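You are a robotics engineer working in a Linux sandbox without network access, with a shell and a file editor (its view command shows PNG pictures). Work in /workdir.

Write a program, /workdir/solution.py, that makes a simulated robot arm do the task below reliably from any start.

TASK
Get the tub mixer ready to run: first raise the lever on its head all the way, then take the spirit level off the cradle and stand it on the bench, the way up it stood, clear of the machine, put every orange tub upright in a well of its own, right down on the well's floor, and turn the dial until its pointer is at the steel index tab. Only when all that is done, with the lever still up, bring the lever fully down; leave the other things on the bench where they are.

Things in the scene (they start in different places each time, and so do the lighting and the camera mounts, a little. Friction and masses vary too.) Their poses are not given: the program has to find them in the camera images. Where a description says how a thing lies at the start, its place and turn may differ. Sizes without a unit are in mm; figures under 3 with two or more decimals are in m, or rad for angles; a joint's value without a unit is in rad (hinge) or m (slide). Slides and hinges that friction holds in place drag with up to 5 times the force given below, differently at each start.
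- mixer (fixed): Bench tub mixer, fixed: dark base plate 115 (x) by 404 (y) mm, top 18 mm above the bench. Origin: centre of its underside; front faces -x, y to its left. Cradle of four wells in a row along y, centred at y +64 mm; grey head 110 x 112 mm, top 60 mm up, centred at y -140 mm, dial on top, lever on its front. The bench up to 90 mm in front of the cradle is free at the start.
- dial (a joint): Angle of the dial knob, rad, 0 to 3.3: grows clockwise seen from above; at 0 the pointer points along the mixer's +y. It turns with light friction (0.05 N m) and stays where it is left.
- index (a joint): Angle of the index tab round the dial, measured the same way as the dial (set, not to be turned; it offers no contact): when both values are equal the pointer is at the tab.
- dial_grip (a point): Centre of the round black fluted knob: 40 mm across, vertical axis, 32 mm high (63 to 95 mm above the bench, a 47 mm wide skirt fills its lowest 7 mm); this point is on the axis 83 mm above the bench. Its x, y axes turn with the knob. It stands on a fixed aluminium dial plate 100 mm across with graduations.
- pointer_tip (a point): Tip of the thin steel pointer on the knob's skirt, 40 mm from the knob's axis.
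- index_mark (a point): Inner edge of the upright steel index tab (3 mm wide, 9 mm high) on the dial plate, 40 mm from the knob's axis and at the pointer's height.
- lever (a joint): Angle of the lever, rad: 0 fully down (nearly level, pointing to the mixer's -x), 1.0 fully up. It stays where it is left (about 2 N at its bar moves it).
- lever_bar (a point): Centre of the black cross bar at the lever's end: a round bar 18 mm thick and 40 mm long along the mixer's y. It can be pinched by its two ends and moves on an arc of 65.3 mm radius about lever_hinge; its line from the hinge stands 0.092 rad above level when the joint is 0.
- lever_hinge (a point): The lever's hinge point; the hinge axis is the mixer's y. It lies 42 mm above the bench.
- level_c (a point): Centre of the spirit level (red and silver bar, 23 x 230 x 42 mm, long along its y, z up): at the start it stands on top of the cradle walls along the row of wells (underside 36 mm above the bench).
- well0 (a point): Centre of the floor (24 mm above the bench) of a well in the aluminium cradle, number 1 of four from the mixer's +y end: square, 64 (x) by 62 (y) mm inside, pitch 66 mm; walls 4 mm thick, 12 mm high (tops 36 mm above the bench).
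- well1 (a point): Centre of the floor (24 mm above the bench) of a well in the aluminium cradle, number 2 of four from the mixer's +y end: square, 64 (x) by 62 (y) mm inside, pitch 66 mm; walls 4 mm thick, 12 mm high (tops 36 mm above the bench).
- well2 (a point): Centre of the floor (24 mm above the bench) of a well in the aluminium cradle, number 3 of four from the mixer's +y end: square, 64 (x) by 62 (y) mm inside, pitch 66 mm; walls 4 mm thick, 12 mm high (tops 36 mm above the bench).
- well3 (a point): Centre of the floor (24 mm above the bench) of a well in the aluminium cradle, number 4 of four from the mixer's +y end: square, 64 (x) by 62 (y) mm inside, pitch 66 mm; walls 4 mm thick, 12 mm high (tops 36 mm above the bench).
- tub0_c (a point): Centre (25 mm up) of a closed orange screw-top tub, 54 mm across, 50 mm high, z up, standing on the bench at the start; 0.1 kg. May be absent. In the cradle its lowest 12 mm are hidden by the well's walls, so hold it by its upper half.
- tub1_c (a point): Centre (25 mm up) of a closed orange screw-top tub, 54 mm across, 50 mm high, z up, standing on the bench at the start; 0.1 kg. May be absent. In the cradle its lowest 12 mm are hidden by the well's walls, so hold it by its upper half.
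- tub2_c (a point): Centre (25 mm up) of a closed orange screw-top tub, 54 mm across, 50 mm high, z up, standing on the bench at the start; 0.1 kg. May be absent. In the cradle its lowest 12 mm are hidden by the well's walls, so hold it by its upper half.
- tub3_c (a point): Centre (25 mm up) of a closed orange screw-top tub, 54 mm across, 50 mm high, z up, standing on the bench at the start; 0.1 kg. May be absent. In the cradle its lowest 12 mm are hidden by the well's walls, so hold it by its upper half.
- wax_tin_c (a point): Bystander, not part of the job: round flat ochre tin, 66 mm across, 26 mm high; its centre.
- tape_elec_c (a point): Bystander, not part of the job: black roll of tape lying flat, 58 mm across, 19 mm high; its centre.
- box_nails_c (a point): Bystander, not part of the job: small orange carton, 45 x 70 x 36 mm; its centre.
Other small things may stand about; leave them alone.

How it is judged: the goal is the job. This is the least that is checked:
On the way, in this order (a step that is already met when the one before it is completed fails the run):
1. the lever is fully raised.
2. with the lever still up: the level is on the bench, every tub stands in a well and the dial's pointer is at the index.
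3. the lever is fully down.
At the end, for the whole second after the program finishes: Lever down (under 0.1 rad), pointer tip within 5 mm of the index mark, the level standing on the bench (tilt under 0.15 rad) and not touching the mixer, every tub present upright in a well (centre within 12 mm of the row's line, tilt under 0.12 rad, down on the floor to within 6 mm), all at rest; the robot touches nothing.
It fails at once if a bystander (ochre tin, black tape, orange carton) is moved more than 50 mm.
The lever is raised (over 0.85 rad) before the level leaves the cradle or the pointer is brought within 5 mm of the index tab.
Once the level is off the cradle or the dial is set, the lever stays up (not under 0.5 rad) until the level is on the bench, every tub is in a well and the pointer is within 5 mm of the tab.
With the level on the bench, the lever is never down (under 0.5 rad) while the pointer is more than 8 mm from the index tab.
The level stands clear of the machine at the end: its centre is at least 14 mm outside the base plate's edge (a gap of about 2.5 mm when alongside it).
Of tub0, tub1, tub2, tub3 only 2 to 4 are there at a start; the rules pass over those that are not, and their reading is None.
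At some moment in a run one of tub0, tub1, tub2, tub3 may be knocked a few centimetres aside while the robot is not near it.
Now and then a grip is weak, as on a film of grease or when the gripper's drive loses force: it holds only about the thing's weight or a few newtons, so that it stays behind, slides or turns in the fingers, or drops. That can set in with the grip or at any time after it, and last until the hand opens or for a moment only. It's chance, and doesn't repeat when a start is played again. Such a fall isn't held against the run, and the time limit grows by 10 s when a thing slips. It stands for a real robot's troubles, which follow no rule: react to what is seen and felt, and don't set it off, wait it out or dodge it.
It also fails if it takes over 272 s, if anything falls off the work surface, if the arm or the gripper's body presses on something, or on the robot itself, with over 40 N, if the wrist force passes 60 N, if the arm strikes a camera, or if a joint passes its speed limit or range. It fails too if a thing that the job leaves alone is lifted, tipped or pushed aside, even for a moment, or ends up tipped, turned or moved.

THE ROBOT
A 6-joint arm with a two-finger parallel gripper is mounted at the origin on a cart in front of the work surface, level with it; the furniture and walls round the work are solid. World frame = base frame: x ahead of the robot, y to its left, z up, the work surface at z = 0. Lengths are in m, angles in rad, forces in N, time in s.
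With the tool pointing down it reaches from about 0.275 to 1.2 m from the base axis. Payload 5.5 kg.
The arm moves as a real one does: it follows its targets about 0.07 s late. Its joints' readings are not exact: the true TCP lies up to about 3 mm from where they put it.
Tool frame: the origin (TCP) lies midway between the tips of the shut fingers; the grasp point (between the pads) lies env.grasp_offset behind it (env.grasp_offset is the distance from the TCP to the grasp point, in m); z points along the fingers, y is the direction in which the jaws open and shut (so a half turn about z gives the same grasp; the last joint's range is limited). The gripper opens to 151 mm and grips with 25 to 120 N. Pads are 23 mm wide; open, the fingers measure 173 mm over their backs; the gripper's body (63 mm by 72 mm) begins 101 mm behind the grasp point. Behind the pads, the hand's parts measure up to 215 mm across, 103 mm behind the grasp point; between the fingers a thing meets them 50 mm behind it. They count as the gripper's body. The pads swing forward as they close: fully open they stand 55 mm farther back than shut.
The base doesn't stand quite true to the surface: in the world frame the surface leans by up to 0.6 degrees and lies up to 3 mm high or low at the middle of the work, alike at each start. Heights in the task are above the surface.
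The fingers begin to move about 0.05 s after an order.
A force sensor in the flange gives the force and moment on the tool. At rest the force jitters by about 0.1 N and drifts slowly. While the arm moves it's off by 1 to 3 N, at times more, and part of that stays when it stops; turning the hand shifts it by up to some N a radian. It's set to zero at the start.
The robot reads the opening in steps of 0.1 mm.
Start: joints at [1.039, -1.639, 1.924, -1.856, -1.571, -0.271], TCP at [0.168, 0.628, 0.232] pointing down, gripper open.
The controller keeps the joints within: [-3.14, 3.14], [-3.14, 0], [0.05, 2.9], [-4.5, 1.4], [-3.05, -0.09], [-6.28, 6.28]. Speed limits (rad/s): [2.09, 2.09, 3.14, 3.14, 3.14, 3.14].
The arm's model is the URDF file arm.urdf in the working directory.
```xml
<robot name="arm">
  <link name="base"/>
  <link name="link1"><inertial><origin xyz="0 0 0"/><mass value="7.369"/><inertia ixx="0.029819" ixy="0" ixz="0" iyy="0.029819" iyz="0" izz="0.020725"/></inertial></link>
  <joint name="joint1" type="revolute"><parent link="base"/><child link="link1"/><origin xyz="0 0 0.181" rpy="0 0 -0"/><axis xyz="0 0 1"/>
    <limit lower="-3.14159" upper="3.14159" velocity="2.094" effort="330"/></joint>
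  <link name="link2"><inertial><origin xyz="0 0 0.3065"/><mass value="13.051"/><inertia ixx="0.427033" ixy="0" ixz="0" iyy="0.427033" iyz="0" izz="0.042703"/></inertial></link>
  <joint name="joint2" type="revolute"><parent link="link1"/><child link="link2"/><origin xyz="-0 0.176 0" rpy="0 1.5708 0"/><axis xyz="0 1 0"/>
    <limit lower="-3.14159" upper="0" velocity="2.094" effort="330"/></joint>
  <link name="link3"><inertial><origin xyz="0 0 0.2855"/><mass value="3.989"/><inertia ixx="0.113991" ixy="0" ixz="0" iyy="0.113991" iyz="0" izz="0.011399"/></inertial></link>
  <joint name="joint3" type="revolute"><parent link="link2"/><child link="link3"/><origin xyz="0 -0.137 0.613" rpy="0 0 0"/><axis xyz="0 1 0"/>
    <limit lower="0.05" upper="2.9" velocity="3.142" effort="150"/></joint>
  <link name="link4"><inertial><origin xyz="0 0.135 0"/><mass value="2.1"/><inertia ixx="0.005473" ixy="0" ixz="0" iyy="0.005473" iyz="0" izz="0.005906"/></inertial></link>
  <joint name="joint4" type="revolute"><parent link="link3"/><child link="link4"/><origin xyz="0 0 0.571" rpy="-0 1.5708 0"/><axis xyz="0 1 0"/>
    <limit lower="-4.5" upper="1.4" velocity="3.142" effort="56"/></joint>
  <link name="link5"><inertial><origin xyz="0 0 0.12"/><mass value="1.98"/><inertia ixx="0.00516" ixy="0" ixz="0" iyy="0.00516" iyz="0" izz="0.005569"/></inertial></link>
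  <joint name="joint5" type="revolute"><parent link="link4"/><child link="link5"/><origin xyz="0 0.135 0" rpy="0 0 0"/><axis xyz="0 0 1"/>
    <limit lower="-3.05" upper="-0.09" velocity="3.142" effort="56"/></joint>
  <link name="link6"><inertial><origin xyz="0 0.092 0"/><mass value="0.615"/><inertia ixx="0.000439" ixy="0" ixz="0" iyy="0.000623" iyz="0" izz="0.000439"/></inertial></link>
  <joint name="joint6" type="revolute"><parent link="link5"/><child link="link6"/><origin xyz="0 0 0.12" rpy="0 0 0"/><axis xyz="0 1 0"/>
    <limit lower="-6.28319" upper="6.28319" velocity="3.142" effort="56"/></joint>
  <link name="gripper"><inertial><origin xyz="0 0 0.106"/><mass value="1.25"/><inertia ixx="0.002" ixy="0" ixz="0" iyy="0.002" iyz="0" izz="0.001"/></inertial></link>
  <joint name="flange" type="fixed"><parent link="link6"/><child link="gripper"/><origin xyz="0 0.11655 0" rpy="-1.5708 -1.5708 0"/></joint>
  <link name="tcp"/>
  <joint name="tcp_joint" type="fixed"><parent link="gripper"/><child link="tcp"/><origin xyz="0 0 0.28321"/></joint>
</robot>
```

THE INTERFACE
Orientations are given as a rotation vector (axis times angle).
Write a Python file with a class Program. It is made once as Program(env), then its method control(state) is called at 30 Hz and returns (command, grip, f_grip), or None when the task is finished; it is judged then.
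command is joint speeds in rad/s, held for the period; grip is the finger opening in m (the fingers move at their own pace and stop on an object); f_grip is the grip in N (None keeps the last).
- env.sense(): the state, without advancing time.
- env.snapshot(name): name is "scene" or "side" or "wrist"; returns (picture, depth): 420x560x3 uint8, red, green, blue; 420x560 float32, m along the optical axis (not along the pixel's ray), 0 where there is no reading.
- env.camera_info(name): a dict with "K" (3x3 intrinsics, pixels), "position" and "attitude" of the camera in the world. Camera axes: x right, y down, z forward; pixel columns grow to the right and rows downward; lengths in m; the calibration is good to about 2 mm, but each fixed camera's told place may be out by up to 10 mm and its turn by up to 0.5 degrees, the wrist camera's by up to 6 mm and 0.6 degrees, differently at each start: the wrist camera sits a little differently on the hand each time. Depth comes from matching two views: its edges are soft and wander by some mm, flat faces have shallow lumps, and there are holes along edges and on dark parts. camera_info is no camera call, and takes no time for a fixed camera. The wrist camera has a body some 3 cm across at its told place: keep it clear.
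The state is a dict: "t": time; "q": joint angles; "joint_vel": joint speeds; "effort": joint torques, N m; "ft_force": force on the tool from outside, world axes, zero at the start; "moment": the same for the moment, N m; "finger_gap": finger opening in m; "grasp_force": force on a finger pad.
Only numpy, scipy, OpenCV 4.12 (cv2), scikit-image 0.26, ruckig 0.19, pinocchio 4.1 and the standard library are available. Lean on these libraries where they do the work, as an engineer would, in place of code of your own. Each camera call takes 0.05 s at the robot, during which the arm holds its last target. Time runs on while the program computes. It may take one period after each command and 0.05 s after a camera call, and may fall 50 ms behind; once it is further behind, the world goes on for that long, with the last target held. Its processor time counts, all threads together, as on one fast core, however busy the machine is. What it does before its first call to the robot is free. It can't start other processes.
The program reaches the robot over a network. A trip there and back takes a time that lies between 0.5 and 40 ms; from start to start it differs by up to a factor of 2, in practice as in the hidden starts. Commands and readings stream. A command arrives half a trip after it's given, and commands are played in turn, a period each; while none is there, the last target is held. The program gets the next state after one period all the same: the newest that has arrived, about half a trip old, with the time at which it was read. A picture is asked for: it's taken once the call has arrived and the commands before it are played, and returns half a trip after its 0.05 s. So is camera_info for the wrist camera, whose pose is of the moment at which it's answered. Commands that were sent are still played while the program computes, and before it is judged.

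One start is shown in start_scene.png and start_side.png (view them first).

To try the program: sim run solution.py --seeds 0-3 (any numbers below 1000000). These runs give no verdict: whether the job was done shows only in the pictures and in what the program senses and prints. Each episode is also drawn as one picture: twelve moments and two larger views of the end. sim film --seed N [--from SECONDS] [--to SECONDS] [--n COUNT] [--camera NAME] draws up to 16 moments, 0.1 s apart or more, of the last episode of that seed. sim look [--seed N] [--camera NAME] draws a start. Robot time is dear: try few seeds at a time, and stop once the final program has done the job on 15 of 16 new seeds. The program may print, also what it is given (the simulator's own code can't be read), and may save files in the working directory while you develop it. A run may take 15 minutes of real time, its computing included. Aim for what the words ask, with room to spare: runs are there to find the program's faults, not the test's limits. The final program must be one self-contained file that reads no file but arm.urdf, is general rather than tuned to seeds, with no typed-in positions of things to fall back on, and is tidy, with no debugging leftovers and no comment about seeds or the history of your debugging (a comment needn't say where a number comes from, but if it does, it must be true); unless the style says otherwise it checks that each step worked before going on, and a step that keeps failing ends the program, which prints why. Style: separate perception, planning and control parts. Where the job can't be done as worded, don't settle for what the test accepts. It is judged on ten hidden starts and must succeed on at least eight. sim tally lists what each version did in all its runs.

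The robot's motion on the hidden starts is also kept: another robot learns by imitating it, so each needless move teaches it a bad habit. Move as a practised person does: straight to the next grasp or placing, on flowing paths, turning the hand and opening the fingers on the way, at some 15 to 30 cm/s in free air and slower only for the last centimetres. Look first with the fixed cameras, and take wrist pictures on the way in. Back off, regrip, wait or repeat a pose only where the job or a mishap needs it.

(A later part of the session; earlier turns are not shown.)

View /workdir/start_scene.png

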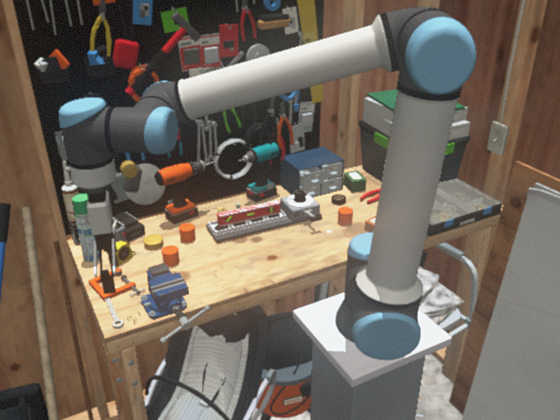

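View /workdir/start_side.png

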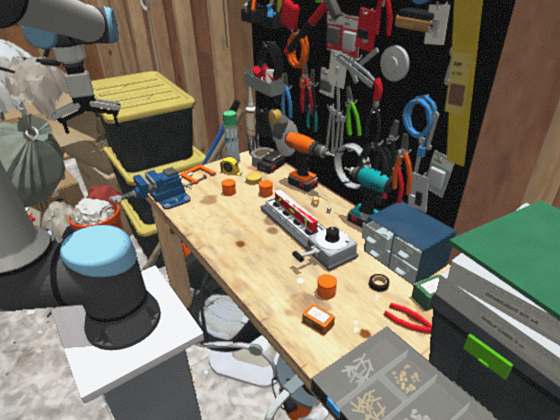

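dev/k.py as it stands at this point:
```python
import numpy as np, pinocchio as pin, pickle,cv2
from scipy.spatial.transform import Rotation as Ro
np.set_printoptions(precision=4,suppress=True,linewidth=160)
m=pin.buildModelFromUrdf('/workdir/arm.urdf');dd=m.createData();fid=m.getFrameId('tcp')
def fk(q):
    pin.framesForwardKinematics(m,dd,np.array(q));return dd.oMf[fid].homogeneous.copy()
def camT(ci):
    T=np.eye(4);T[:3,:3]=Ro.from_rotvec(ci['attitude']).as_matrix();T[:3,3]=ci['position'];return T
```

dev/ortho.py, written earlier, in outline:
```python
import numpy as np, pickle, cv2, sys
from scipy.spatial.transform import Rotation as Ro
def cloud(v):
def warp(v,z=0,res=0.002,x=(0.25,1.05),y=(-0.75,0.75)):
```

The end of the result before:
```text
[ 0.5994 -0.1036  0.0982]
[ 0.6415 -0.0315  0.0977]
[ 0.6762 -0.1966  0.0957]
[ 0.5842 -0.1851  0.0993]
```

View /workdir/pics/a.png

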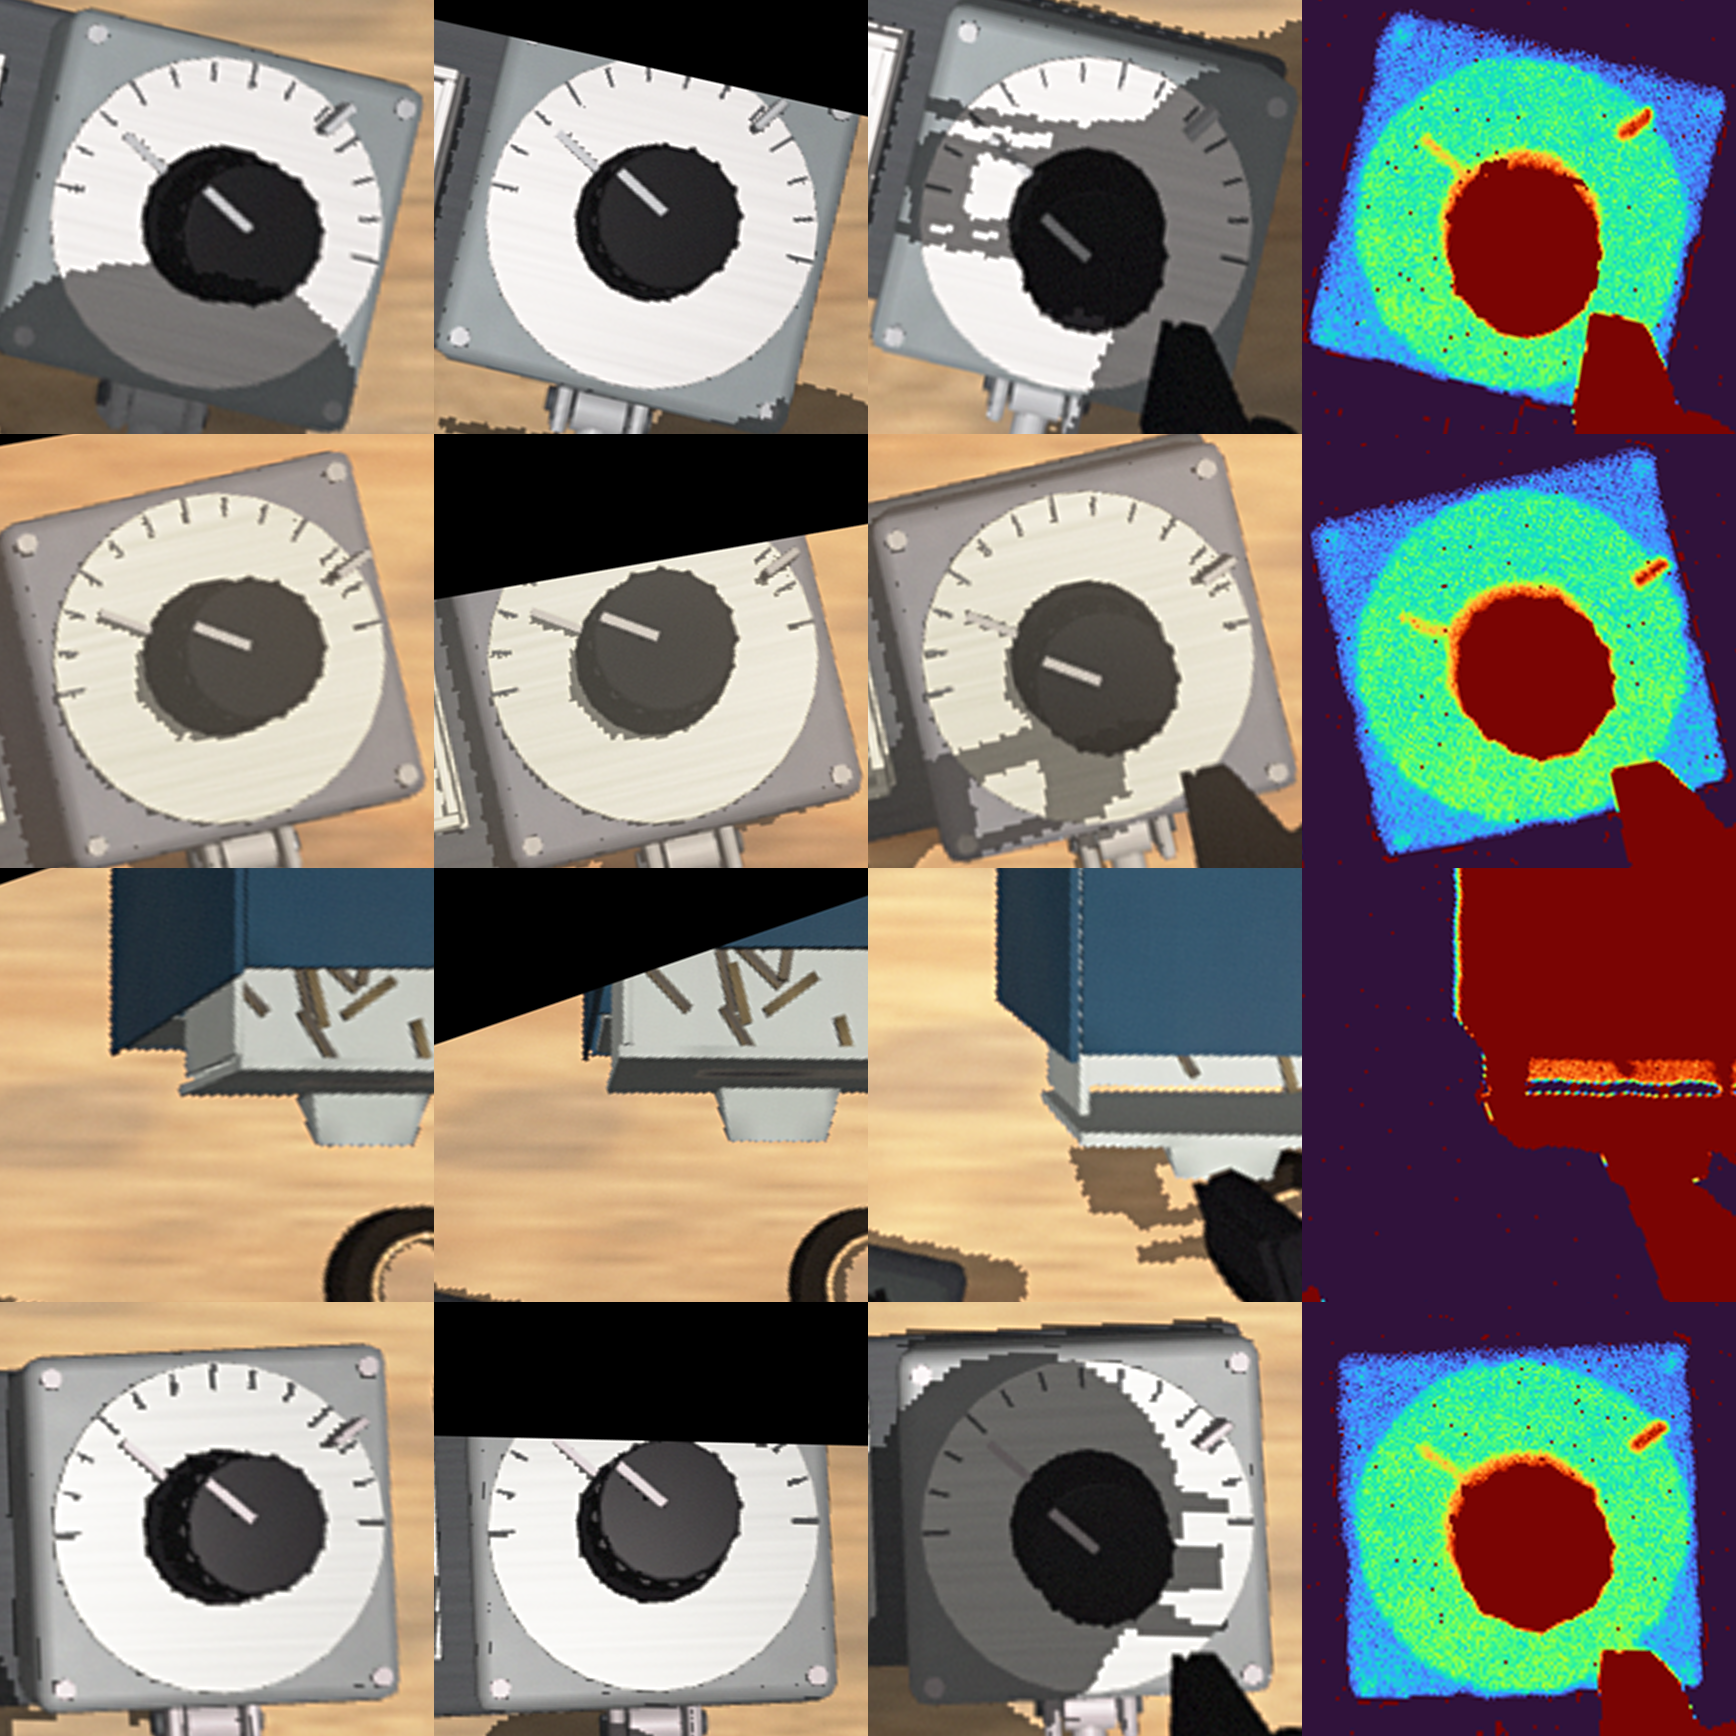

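```bash
cd /workdir; cat > dev/t5.py <<'E'
from k import *
from scipy.optimize import least_squares
def campts(v,step=1):
    (im,d),ci=v;K=ci['K'];u,w=np.meshgrid(np.arange(560),np.arange(420))
    P=np.stack([(u-K[0,2])/K[0,0]*d,(w-K[1,2])/K[1,1]*d,d],-1)
    k=np.ones((3,3),'u1');dd=np.where(d>0,d,cv2.dilate(d,k))
    ok=(d>0)&(cv2.dilate(dd,k)-cv2.erode(dd,k)<0.02*d)
    return P,ok
def tf(T,P): return P@T[:3,:3].T+T[:3,3]
def plane(P):
    m=abs(P[:,2])<0.015
    for t in (0.005,0.003,0.002,0.002):
        A=np.c_[P[:,:2]-[0.6,0],np.ones(len(P))];c=np.linalg.lstsq(A[m],P[m,2],rcond=None)[0];r=P[:,2]-A@c;m=abs(r)<t
    return c,r[m].std(),m
def box(p,c,hx,hy,top):
    q=np.stack([abs(p[:,0]-c[0])-hx,abs(p[:,1]-c[1])-hy,p[:,2]-top],1);return np.linalg.norm(np.maximum(q,0),axis=1)+np.minimum(q.max(1),0)
def cyl(p,c,r,top):
    q=np.stack([np.hypot(p[:,0]-c[0],p[:,1]-c[1])-r,p[:,2]-top],1);return np.linalg.norm(np.maximum(q,0),axis=1)+np.minimum(q.max(1),0)
def sdf(p):
    cr=box(p,(0,.064),.036,.134,.036)
    yy=(p[:,1]-.064+.132)%.066-.033
    hole=-box(np.c_[p[:,0],yy,-p[:,2]],(0,0),.032,.031,-.024)
    return np.min([p[:,2],box(p,(0,0),.0575,.202,.018),np.maximum(cr,hole),box(p,(0,-.14),.055,.056,.06),cyl(p,(0,-.14),.05,.063),cyl(p,(0,-.14),.02,.095),cyl(p,(0,-.14),.0235,.07)],0)
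def loc(P,x):
    c,s=np.cos(x[2]),np.sin(x[2]);q=P[:,:2]-x[:2];return np.c_[q@[c,s],q@[-s,c],P[:,2]]
if __name__=='__main__':
  out=[]
  for s in (0,1,3):
    d=pickle.load(open(f'data/e{s}.pkl','rb'));print(s,d['o'],d['yaw'])
    x=np.r_[d['o'],d['yaw']]
    for i in range(2,9):
        p=d['pics'][i];P,ok=campts(p['v']);C=camT(p['v'][1]);W=tf(C,P[ok&(P[...,2]>0.23)])
        c,sd,m=plane(W[::5]);W[:,2]-=np.c_[W[:,:2]-[0.6,0],np.ones(len(W))]@c
        if i>2:
            for f in (0.01,0.003,0.001):
                L=loc(W,x);S=W[(abs(L[:,0])<0.08)&(abs(L[:,1])<0.23)&~((abs(L[:,0])<.025)&(L[:,1]>-.08)&(L[:,2]>.04))][::3]
                x=least_squares(lambda x:sdf(loc(S,x)),x,loss='cauchy',f_scale=f,x_scale=[1,1,5]).x
            L=loc(W,x)
            if s==1 and i in(4,5,6,7):
                Z=np.zeros((500,900,3),'u1');a=((0.1-L[:,0])/0.0005).astype(int);b=((0.225-L[:,1])/0.0005).astype(int);m=(a>=0)&(a<499)&(b>=0)&(b<899)
                col=cv2.applyColorMap(np.clip(L[m,2]/0.1*255,0,255).astype('u1')[:,None],cv2.COLORMAP_TURBO)[:,0]
                for da in (0,1):
                  for db in (0,1): Z[a[m]+da,b[m]+db]=col
                for X in (-.0575,.0575,-.034,.034): cv2.line(Z,(0,int((.1-X)/.0005)),(900,int((.1-X)/.0005)),(255,255,255))
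                for Y in (.202,-.202,-.14,.196,.13,.064,-.002,-.068): cv2.line(Z,(int((.225-Y)/.0005),0),(int((.225-Y)/.0005),500),(255,255,255))
                out.append(Z)
            b=L[(L[:,0]<-.1)&(abs(L[:,1]+.14)<.03)&(abs(L[:,1]+.14)>.009)&(L[:,2]>.03)&(L[:,0]>-.16)]
            if len(b)>30:
                cc=least_squares(lambda c:np.hypot(b[:,0]-c[0],b[:,2]-c[1])-.009,[b[:,0].mean(),b[:,2].mean()-.007],loss='cauchy',f_scale=.001).x
                an=np.arcsin((cc[1]-.042)/.0653);print('     bar',cc,b[:,1].min(),b[:,1].max(),an-.092,cc[0]+.0653*np.cos(an))
        print(i,c*1000,round(sd*1000,2),x)
  cv2.imwrite('pics/a.png',np.vstack([np.hstack(out[:2]),np.hstack(out[2:])]))
E
python dev/t5.py
```

View /workdir/pics/a.png

```text
0 [0.6353 0.0581] -0.22008615480772953
2 [-13.3377  -3.27     0.3344] 0.84 [ 0.6353  0.0581 -0.2201]
     bar [-0.1249  0.0498] -0.1559904003435472 -0.11842121737102417 0.028082034890709373 -0.06007201892267888
3 [-6.633   3.8467  1.4844] 0.83 [ 0.6295  0.031  -0.2378]
     bar [-0.1255  0.0503] -0.1578661193958136 -0.12223626265463784 0.035164672147113024 -0.0607663766975569
4 [-7.5366  3.9529  2.2781] 0.8 [ 0.6305  0.032  -0.2446]
     bar [-0.1259  0.0504] -0.15879219589132879 -0.12252322342834483 0.03702158358875607 -0.06117518902109943
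5 [-7.8739  4.2053  2.7189] 0.73 [ 0.6312  0.0323 -0.246 ]
     bar [-0.1246  0.05  ] -0.15771515998584862 -0.1220469746480389 0.031503262792533626 -0.05981358629574508
6 [-7.6734  4.0706  3.5019] 0.75 [ 0.63    0.0324 -0.2434]
     bar [-0.1226  0.0502] -0.15428580686478274 -0.11684205680419651 0.034240873510692826 -0.05784754566139838
7 [-16.0194  -4.7805   3.8677] 0.76 [ 0.6331  0.0267 -0.2404]
8 [ 1.6523 -5.3999  3.1063] 0.76 [ 0.6342  0.0359 -0.2399]
1 [0.5955 0.1284] 0.17418621545204105
2 [-8.0814 -5.7458  4.6432] 0.82 [0.5955 0.1284 0.1742]
     bar [-0.1248  0.0498] -0.1556151350712738 -0.11732527665414212 0.027191953630202437 -0.05996243403625229
3 [-9.7524 -2.7567  2.5422] 0.83 [0.6072 0.1027 0.232 ]
     bar [-0.1243  0.0501] -0.15701561835974248 -0.1195322576558962 0.03221002463952992 -0.059521670642316685
4 [-10.3916  -2.6728   2.5151] 0.79 [0.6064 0.103  0.2276]
     bar [-0.1248  0.0499] -0.1584091972993762 -0.1218980830123361 0.029507721143396934 -0.05997484583755562
5 [-10.7677  -2.4426   2.3462] 0.73 [0.6075 0.1041 0.2244]
     bar [-0.1249  0.0502] -0.15915367153667442 -0.12222465469570291 0.034490069070438584 -0.06010958195531568
6 [-10.3746  -2.642    3.3042] 0.75 [0.6073 0.1038 0.2227]
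7 [-9.3518 -7.727   4.0556] 0.75 [0.6101 0.0962 0.2287]
8 [-4.5965 -2.3236  3.1922] 0.76 [0.6171 0.1038 0.2264]
3 [ 0.5678 -0.0184] -0.022301847825179598
2 [-10.2258  -5.2971   4.4606] 0.84 [ 0.5678 -0.0184 -0.0223]
     bar [-0.1252  0.05  ] -0.15697685106442225 -0.11740520500792745 0.03104522741765471 -0.0603524512756997
3 [-10.1393  -0.1371   2.9274] 0.83 [ 0.5746 -0.0472  0.0442]
     bar [-0.1251  0.0503] -0.15606311430715766 -0.11908934509990947 0.035614806597482424 -0.06029272984734374
4 [-10.6801   0.3142   3.3298] 0.8 [ 0.5745 -0.0467  0.044 ]
     bar [-0.125   0.0503] -0.15823588239648806 -0.12270275616845813 0.034955094082179256 -0.060260711777740644
5 [-10.9118   0.6397   3.5006] 0.74 [ 0.5763 -0.046   0.0362]
     bar [-0.1248  0.0504] -0.1577642129591424 -0.12187197783369721 0.037562873894432164 -0.060049390764731966
6 [-10.8391   0.2983   4.4149] 0.75 [ 0.5752 -0.0462  0.0383]
7 [-12.4465  -7.5274   4.0192] 0.76 [ 0.5746 -0.0476  0.0269]
8 [-2.7689 -2.4751  4.0839] 0.75 [ 0.5751 -0.0468  0.0385]
```

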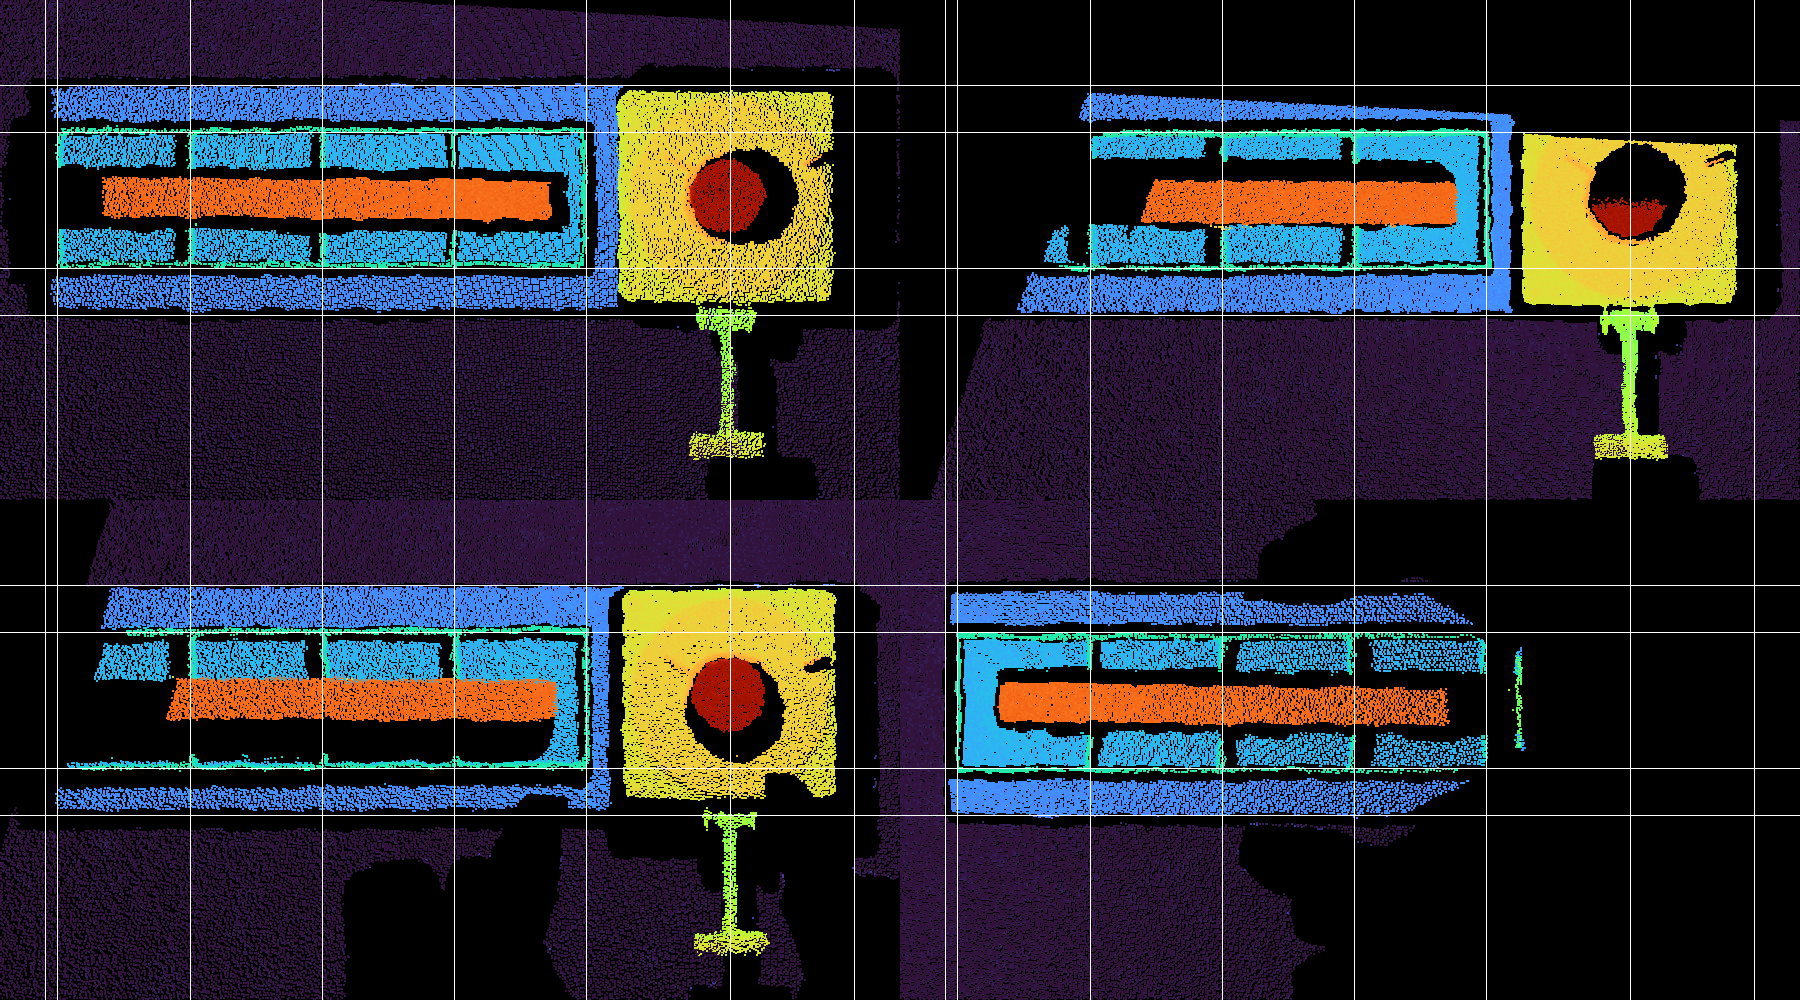

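```bash
cd /workdir; cat > dev/t6.py <<'E'
from t5 import *
out=[]
d=pickle.load(open('data/e3.pkl','rb'))
for i in (2,9,8,10,11,12,13):
    p=d['pics'][i];P,ok=campts(p['v']);C=np.linalg.inv(fk(p['st']['q']))@camT(p['v'][1]);W=tf(C,P[ok&(P[...,2]<0.26)]);W=W[W[:,2]<0.02]
    print(p['st']['finger_gap'],np.percentile(W[:,2],99.97),[ (z,abs(W[abs(W[:,2]-z)<.003,1]).max().round(3)) for z in (-.015,-.03,-.045,-.06,-.08,-.1,-.12) if (abs(W[:,2]-z)<.003).any()])
    Z=np.zeros((340,440,3),'u1');a=((W[:,2]+.16)/.0005).astype(int);b=((W[:,1]+.11)/.0005).astype(int);m=(a>=0)&(a<340)&(b>=0)&(b<440)
    Z[a[m],b[m]]=cv2.applyColorMap(np.clip((W[m,0]+.02)/0.06*255,0,255).astype('u1')[:,None],cv2.COLORMAP_TURBO)[:,0]
    out.append(Z)
    if i==8: print(np.histogram(W[:,0]*1000,np.arange(0,40,1)))
out.append(Z*0)
cv2.imwrite('pics/a.png',np.vstack([np.hstack(out[:4]),np.hstack(out[4:])]))
ims=[]
for s in range(4):
    d=pickle.load(open(f'data/e{s}.pkl','rb'))
    for p in d['pics'][3:9]:
        im=p['v'][0][0];h=cv2.cvtColor(im,cv2.COLOR_RGB2HSV);m=((h[...,0]<14)&(h[...,0]>4)&(h[...,1]>170)).astype('u1')
        n,l,st,c=cv2.connectedComponentsWithStats(m)
        for k in range(1,n):
            x,y=c[k].astype(int)
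            if st[k,4]>1800 and 45<x<515 and 45<y<375: ims.append(cv2.resize(im[y-45:y+45,x-45:x+45,::-1],None,fx=3,fy=3,interpolation=2))
ims=(ims*2)[:18]
cv2.imwrite('pics/b.png',np.vstack([np.hstack(ims[i:i+6]) for i in (0,6,12)]))
E
python dev/t6.py
```

View /workdir/pics/a.png

View /workdir/pics/b.png

```text
0.15079199999999998 -0.059711049573809315 [(-0.06, np.float64(0.082)), (-0.08, np.float64(0.083)), (-0.1, np.float64(0.092)), (-0.12, np.float64(0.105))]
0.10001299999999999 -0.026903116269533196 [(-0.03, np.float64(0.224)), (-0.045, np.float64(0.057)), (-0.06, np.float64(0.061)), (-0.08, np.float64(0.078)), (-0.1, np.float64(0.075)), (-0.12, np.float64(0.059))]
0.07003999999999999 -0.020502976654441913 [(-0.015, np.float64(0.037)), (-0.03, np.float64(0.224)), (-0.045, np.float64(0.043)), (-0.06, np.float64(0.054)), (-0.08, np.float64(0.065)), (-0.1, np.float64(0.056)), (-0.12, np.float64(0.047))]
(array([  26,   24,   34,   39,   25,   70,   66,   25,   29,   43,   79,  158,  478, 1613,   84,   18, 2038, 2189,  180,  170, 3665, 2845,   13,    0,    0,
          0,    0,    0,    0,    0,    0,    0,    0,    0,    0,    0,    0,    0,    0]), array([ 0,  1,  2,  3,  4,  5,  6,  7,  8,  9, 10, 11, 12, 13, 14, 15, 16, 17, 18, 19, 20, 21, 22, 23, 24, 25, 26, 27, 28, 29, 30, 31, 32, 33, 34, 35, 36, 37,
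       38, 39]))
0.053972 -0.01573899275247946 [(-0.015, np.float64(0.035)), (-0.03, np.float64(0.224)), (-0.045, np.float64(0.036)), (-0.06, np.float64(0.047)), (-0.08, np.float64(0.056)), (-0.1, np.float64(0.05)), (-0.12, np.float64(0.043))]
0.039964 -0.013677402092006151 [(-0.015, np.float64(0.027)), (-0.03, np.float64(0.224)), (-0.045, np.float64(0.029)), (-0.06, np.float64(0.04)), (-0.08, np.float64(0.049)), (-0.1, np.float64(0.044)), (-0.12, np.float64(0.04))]
0.022969 -0.012666974738883926 [(-0.015, np.float64(0.019)), (-0.03, np.float64(0.224)), (-0.045, np.float64(0.026)), (-0.06, np.float64(0.032)), (-0.08, np.float64(0.041)), (-0.1, np.float64(0.039)), (-0.12, np.float64(0.036))]
-0.0 -0.01618446352736697 [(-0.015, np.float64(0.006)), (-0.03, np.float64(0.223)), (-0.045, np.float64(0.015)), (-0.06, np.float64(0.016)), (-0.08, np.float64(0.031)), (-0.1, np.float64(0.032)), (-0.12, np.float64(0.032))]
```

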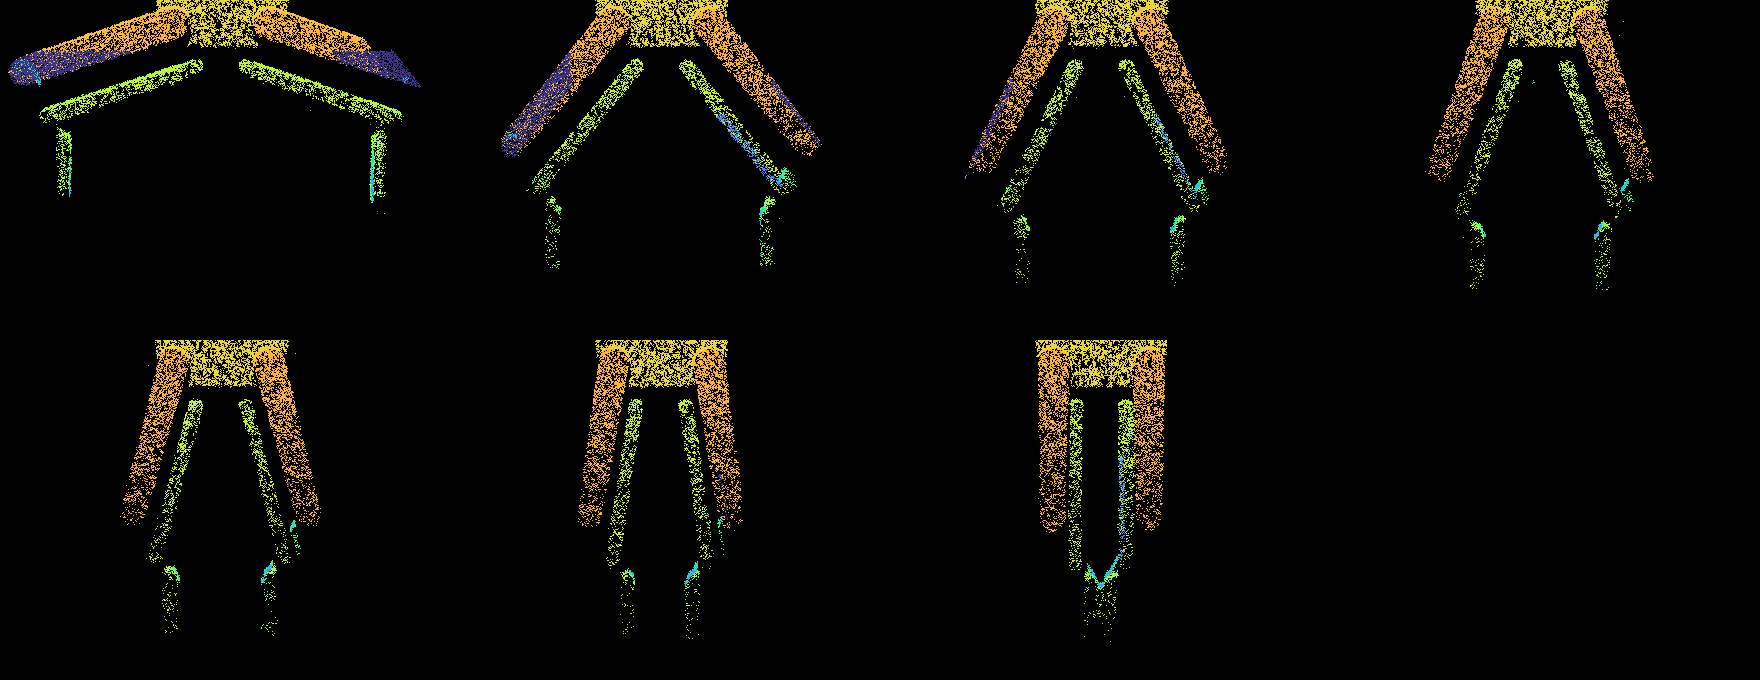

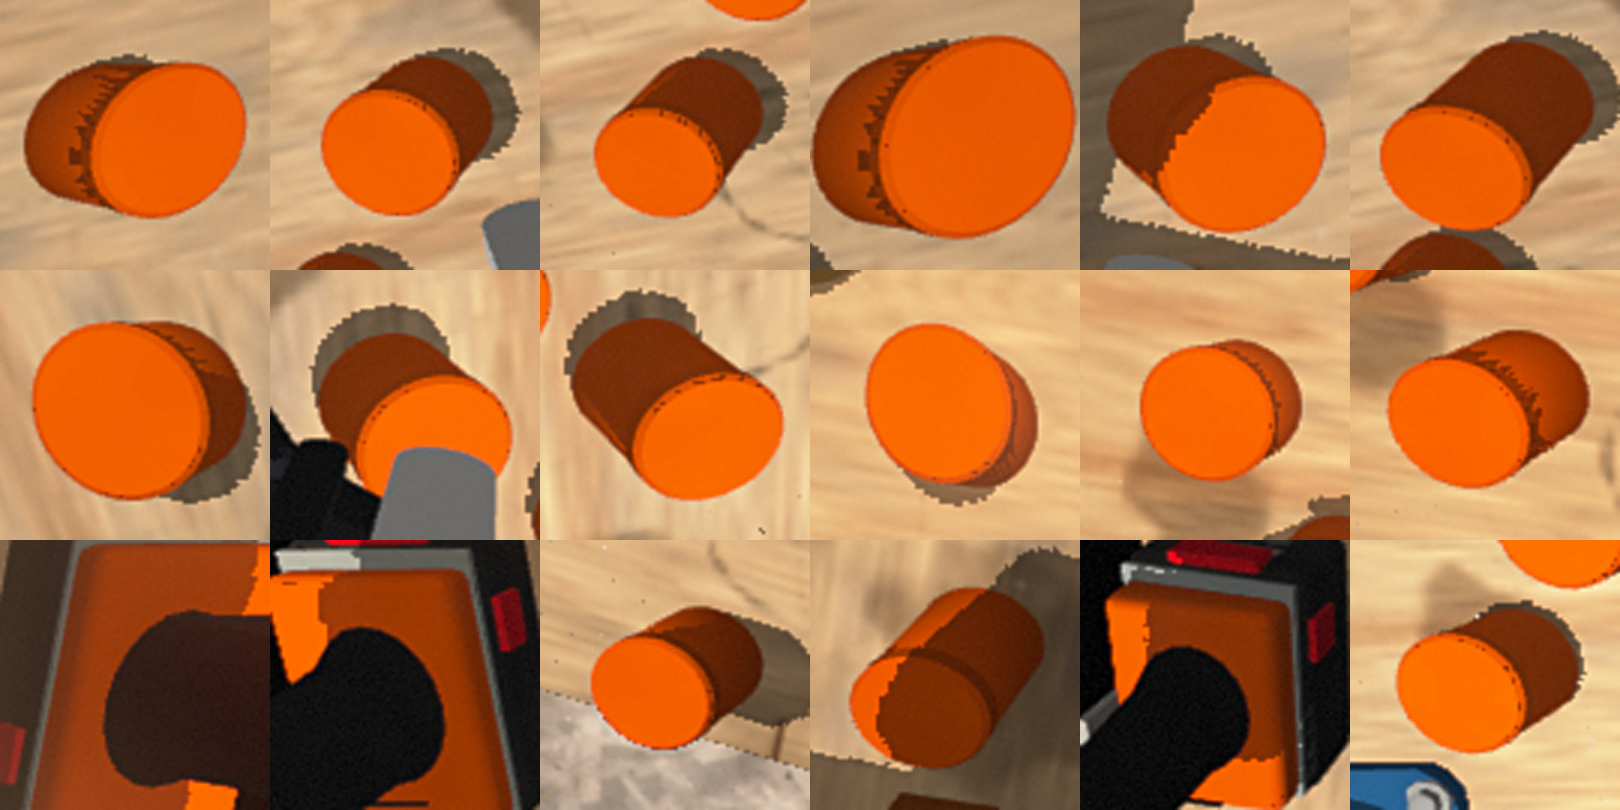

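```bash
cd /workdir; cat > dev/t7.py <<'E'
from k import *
from ortho import *
rows=[]
for s in range(12):
    d=pickle.load(open(f'data/s{s}.pkl','rb'));r=[]
    for n,sl in (('side',np.s_[150:350,190:430]),('scene',np.s_[140:340,130:400])):
        im=d[n][0][0];h=cv2.cvtColor(im,cv2.COLOR_RGB2HSV).astype(int)
        m=(h[...,0]>=5)&(h[...,0]<=14)&(h[...,1]>150)&(h[...,2]>60)
        o=im.copy();o[~m]//=4;r.append(o[sl][...,::-1])
    rows.append(np.hstack(r))
cv2.imwrite('pics/a.png',cv2.resize(np.vstack([np.hstack(rows[i:i+3]) for i in range(0,12,3)]),None,fx=1.3,fy=1.3,interpolation=0))
E
python dev/t7.py
```

View /workdir/pics/a.png

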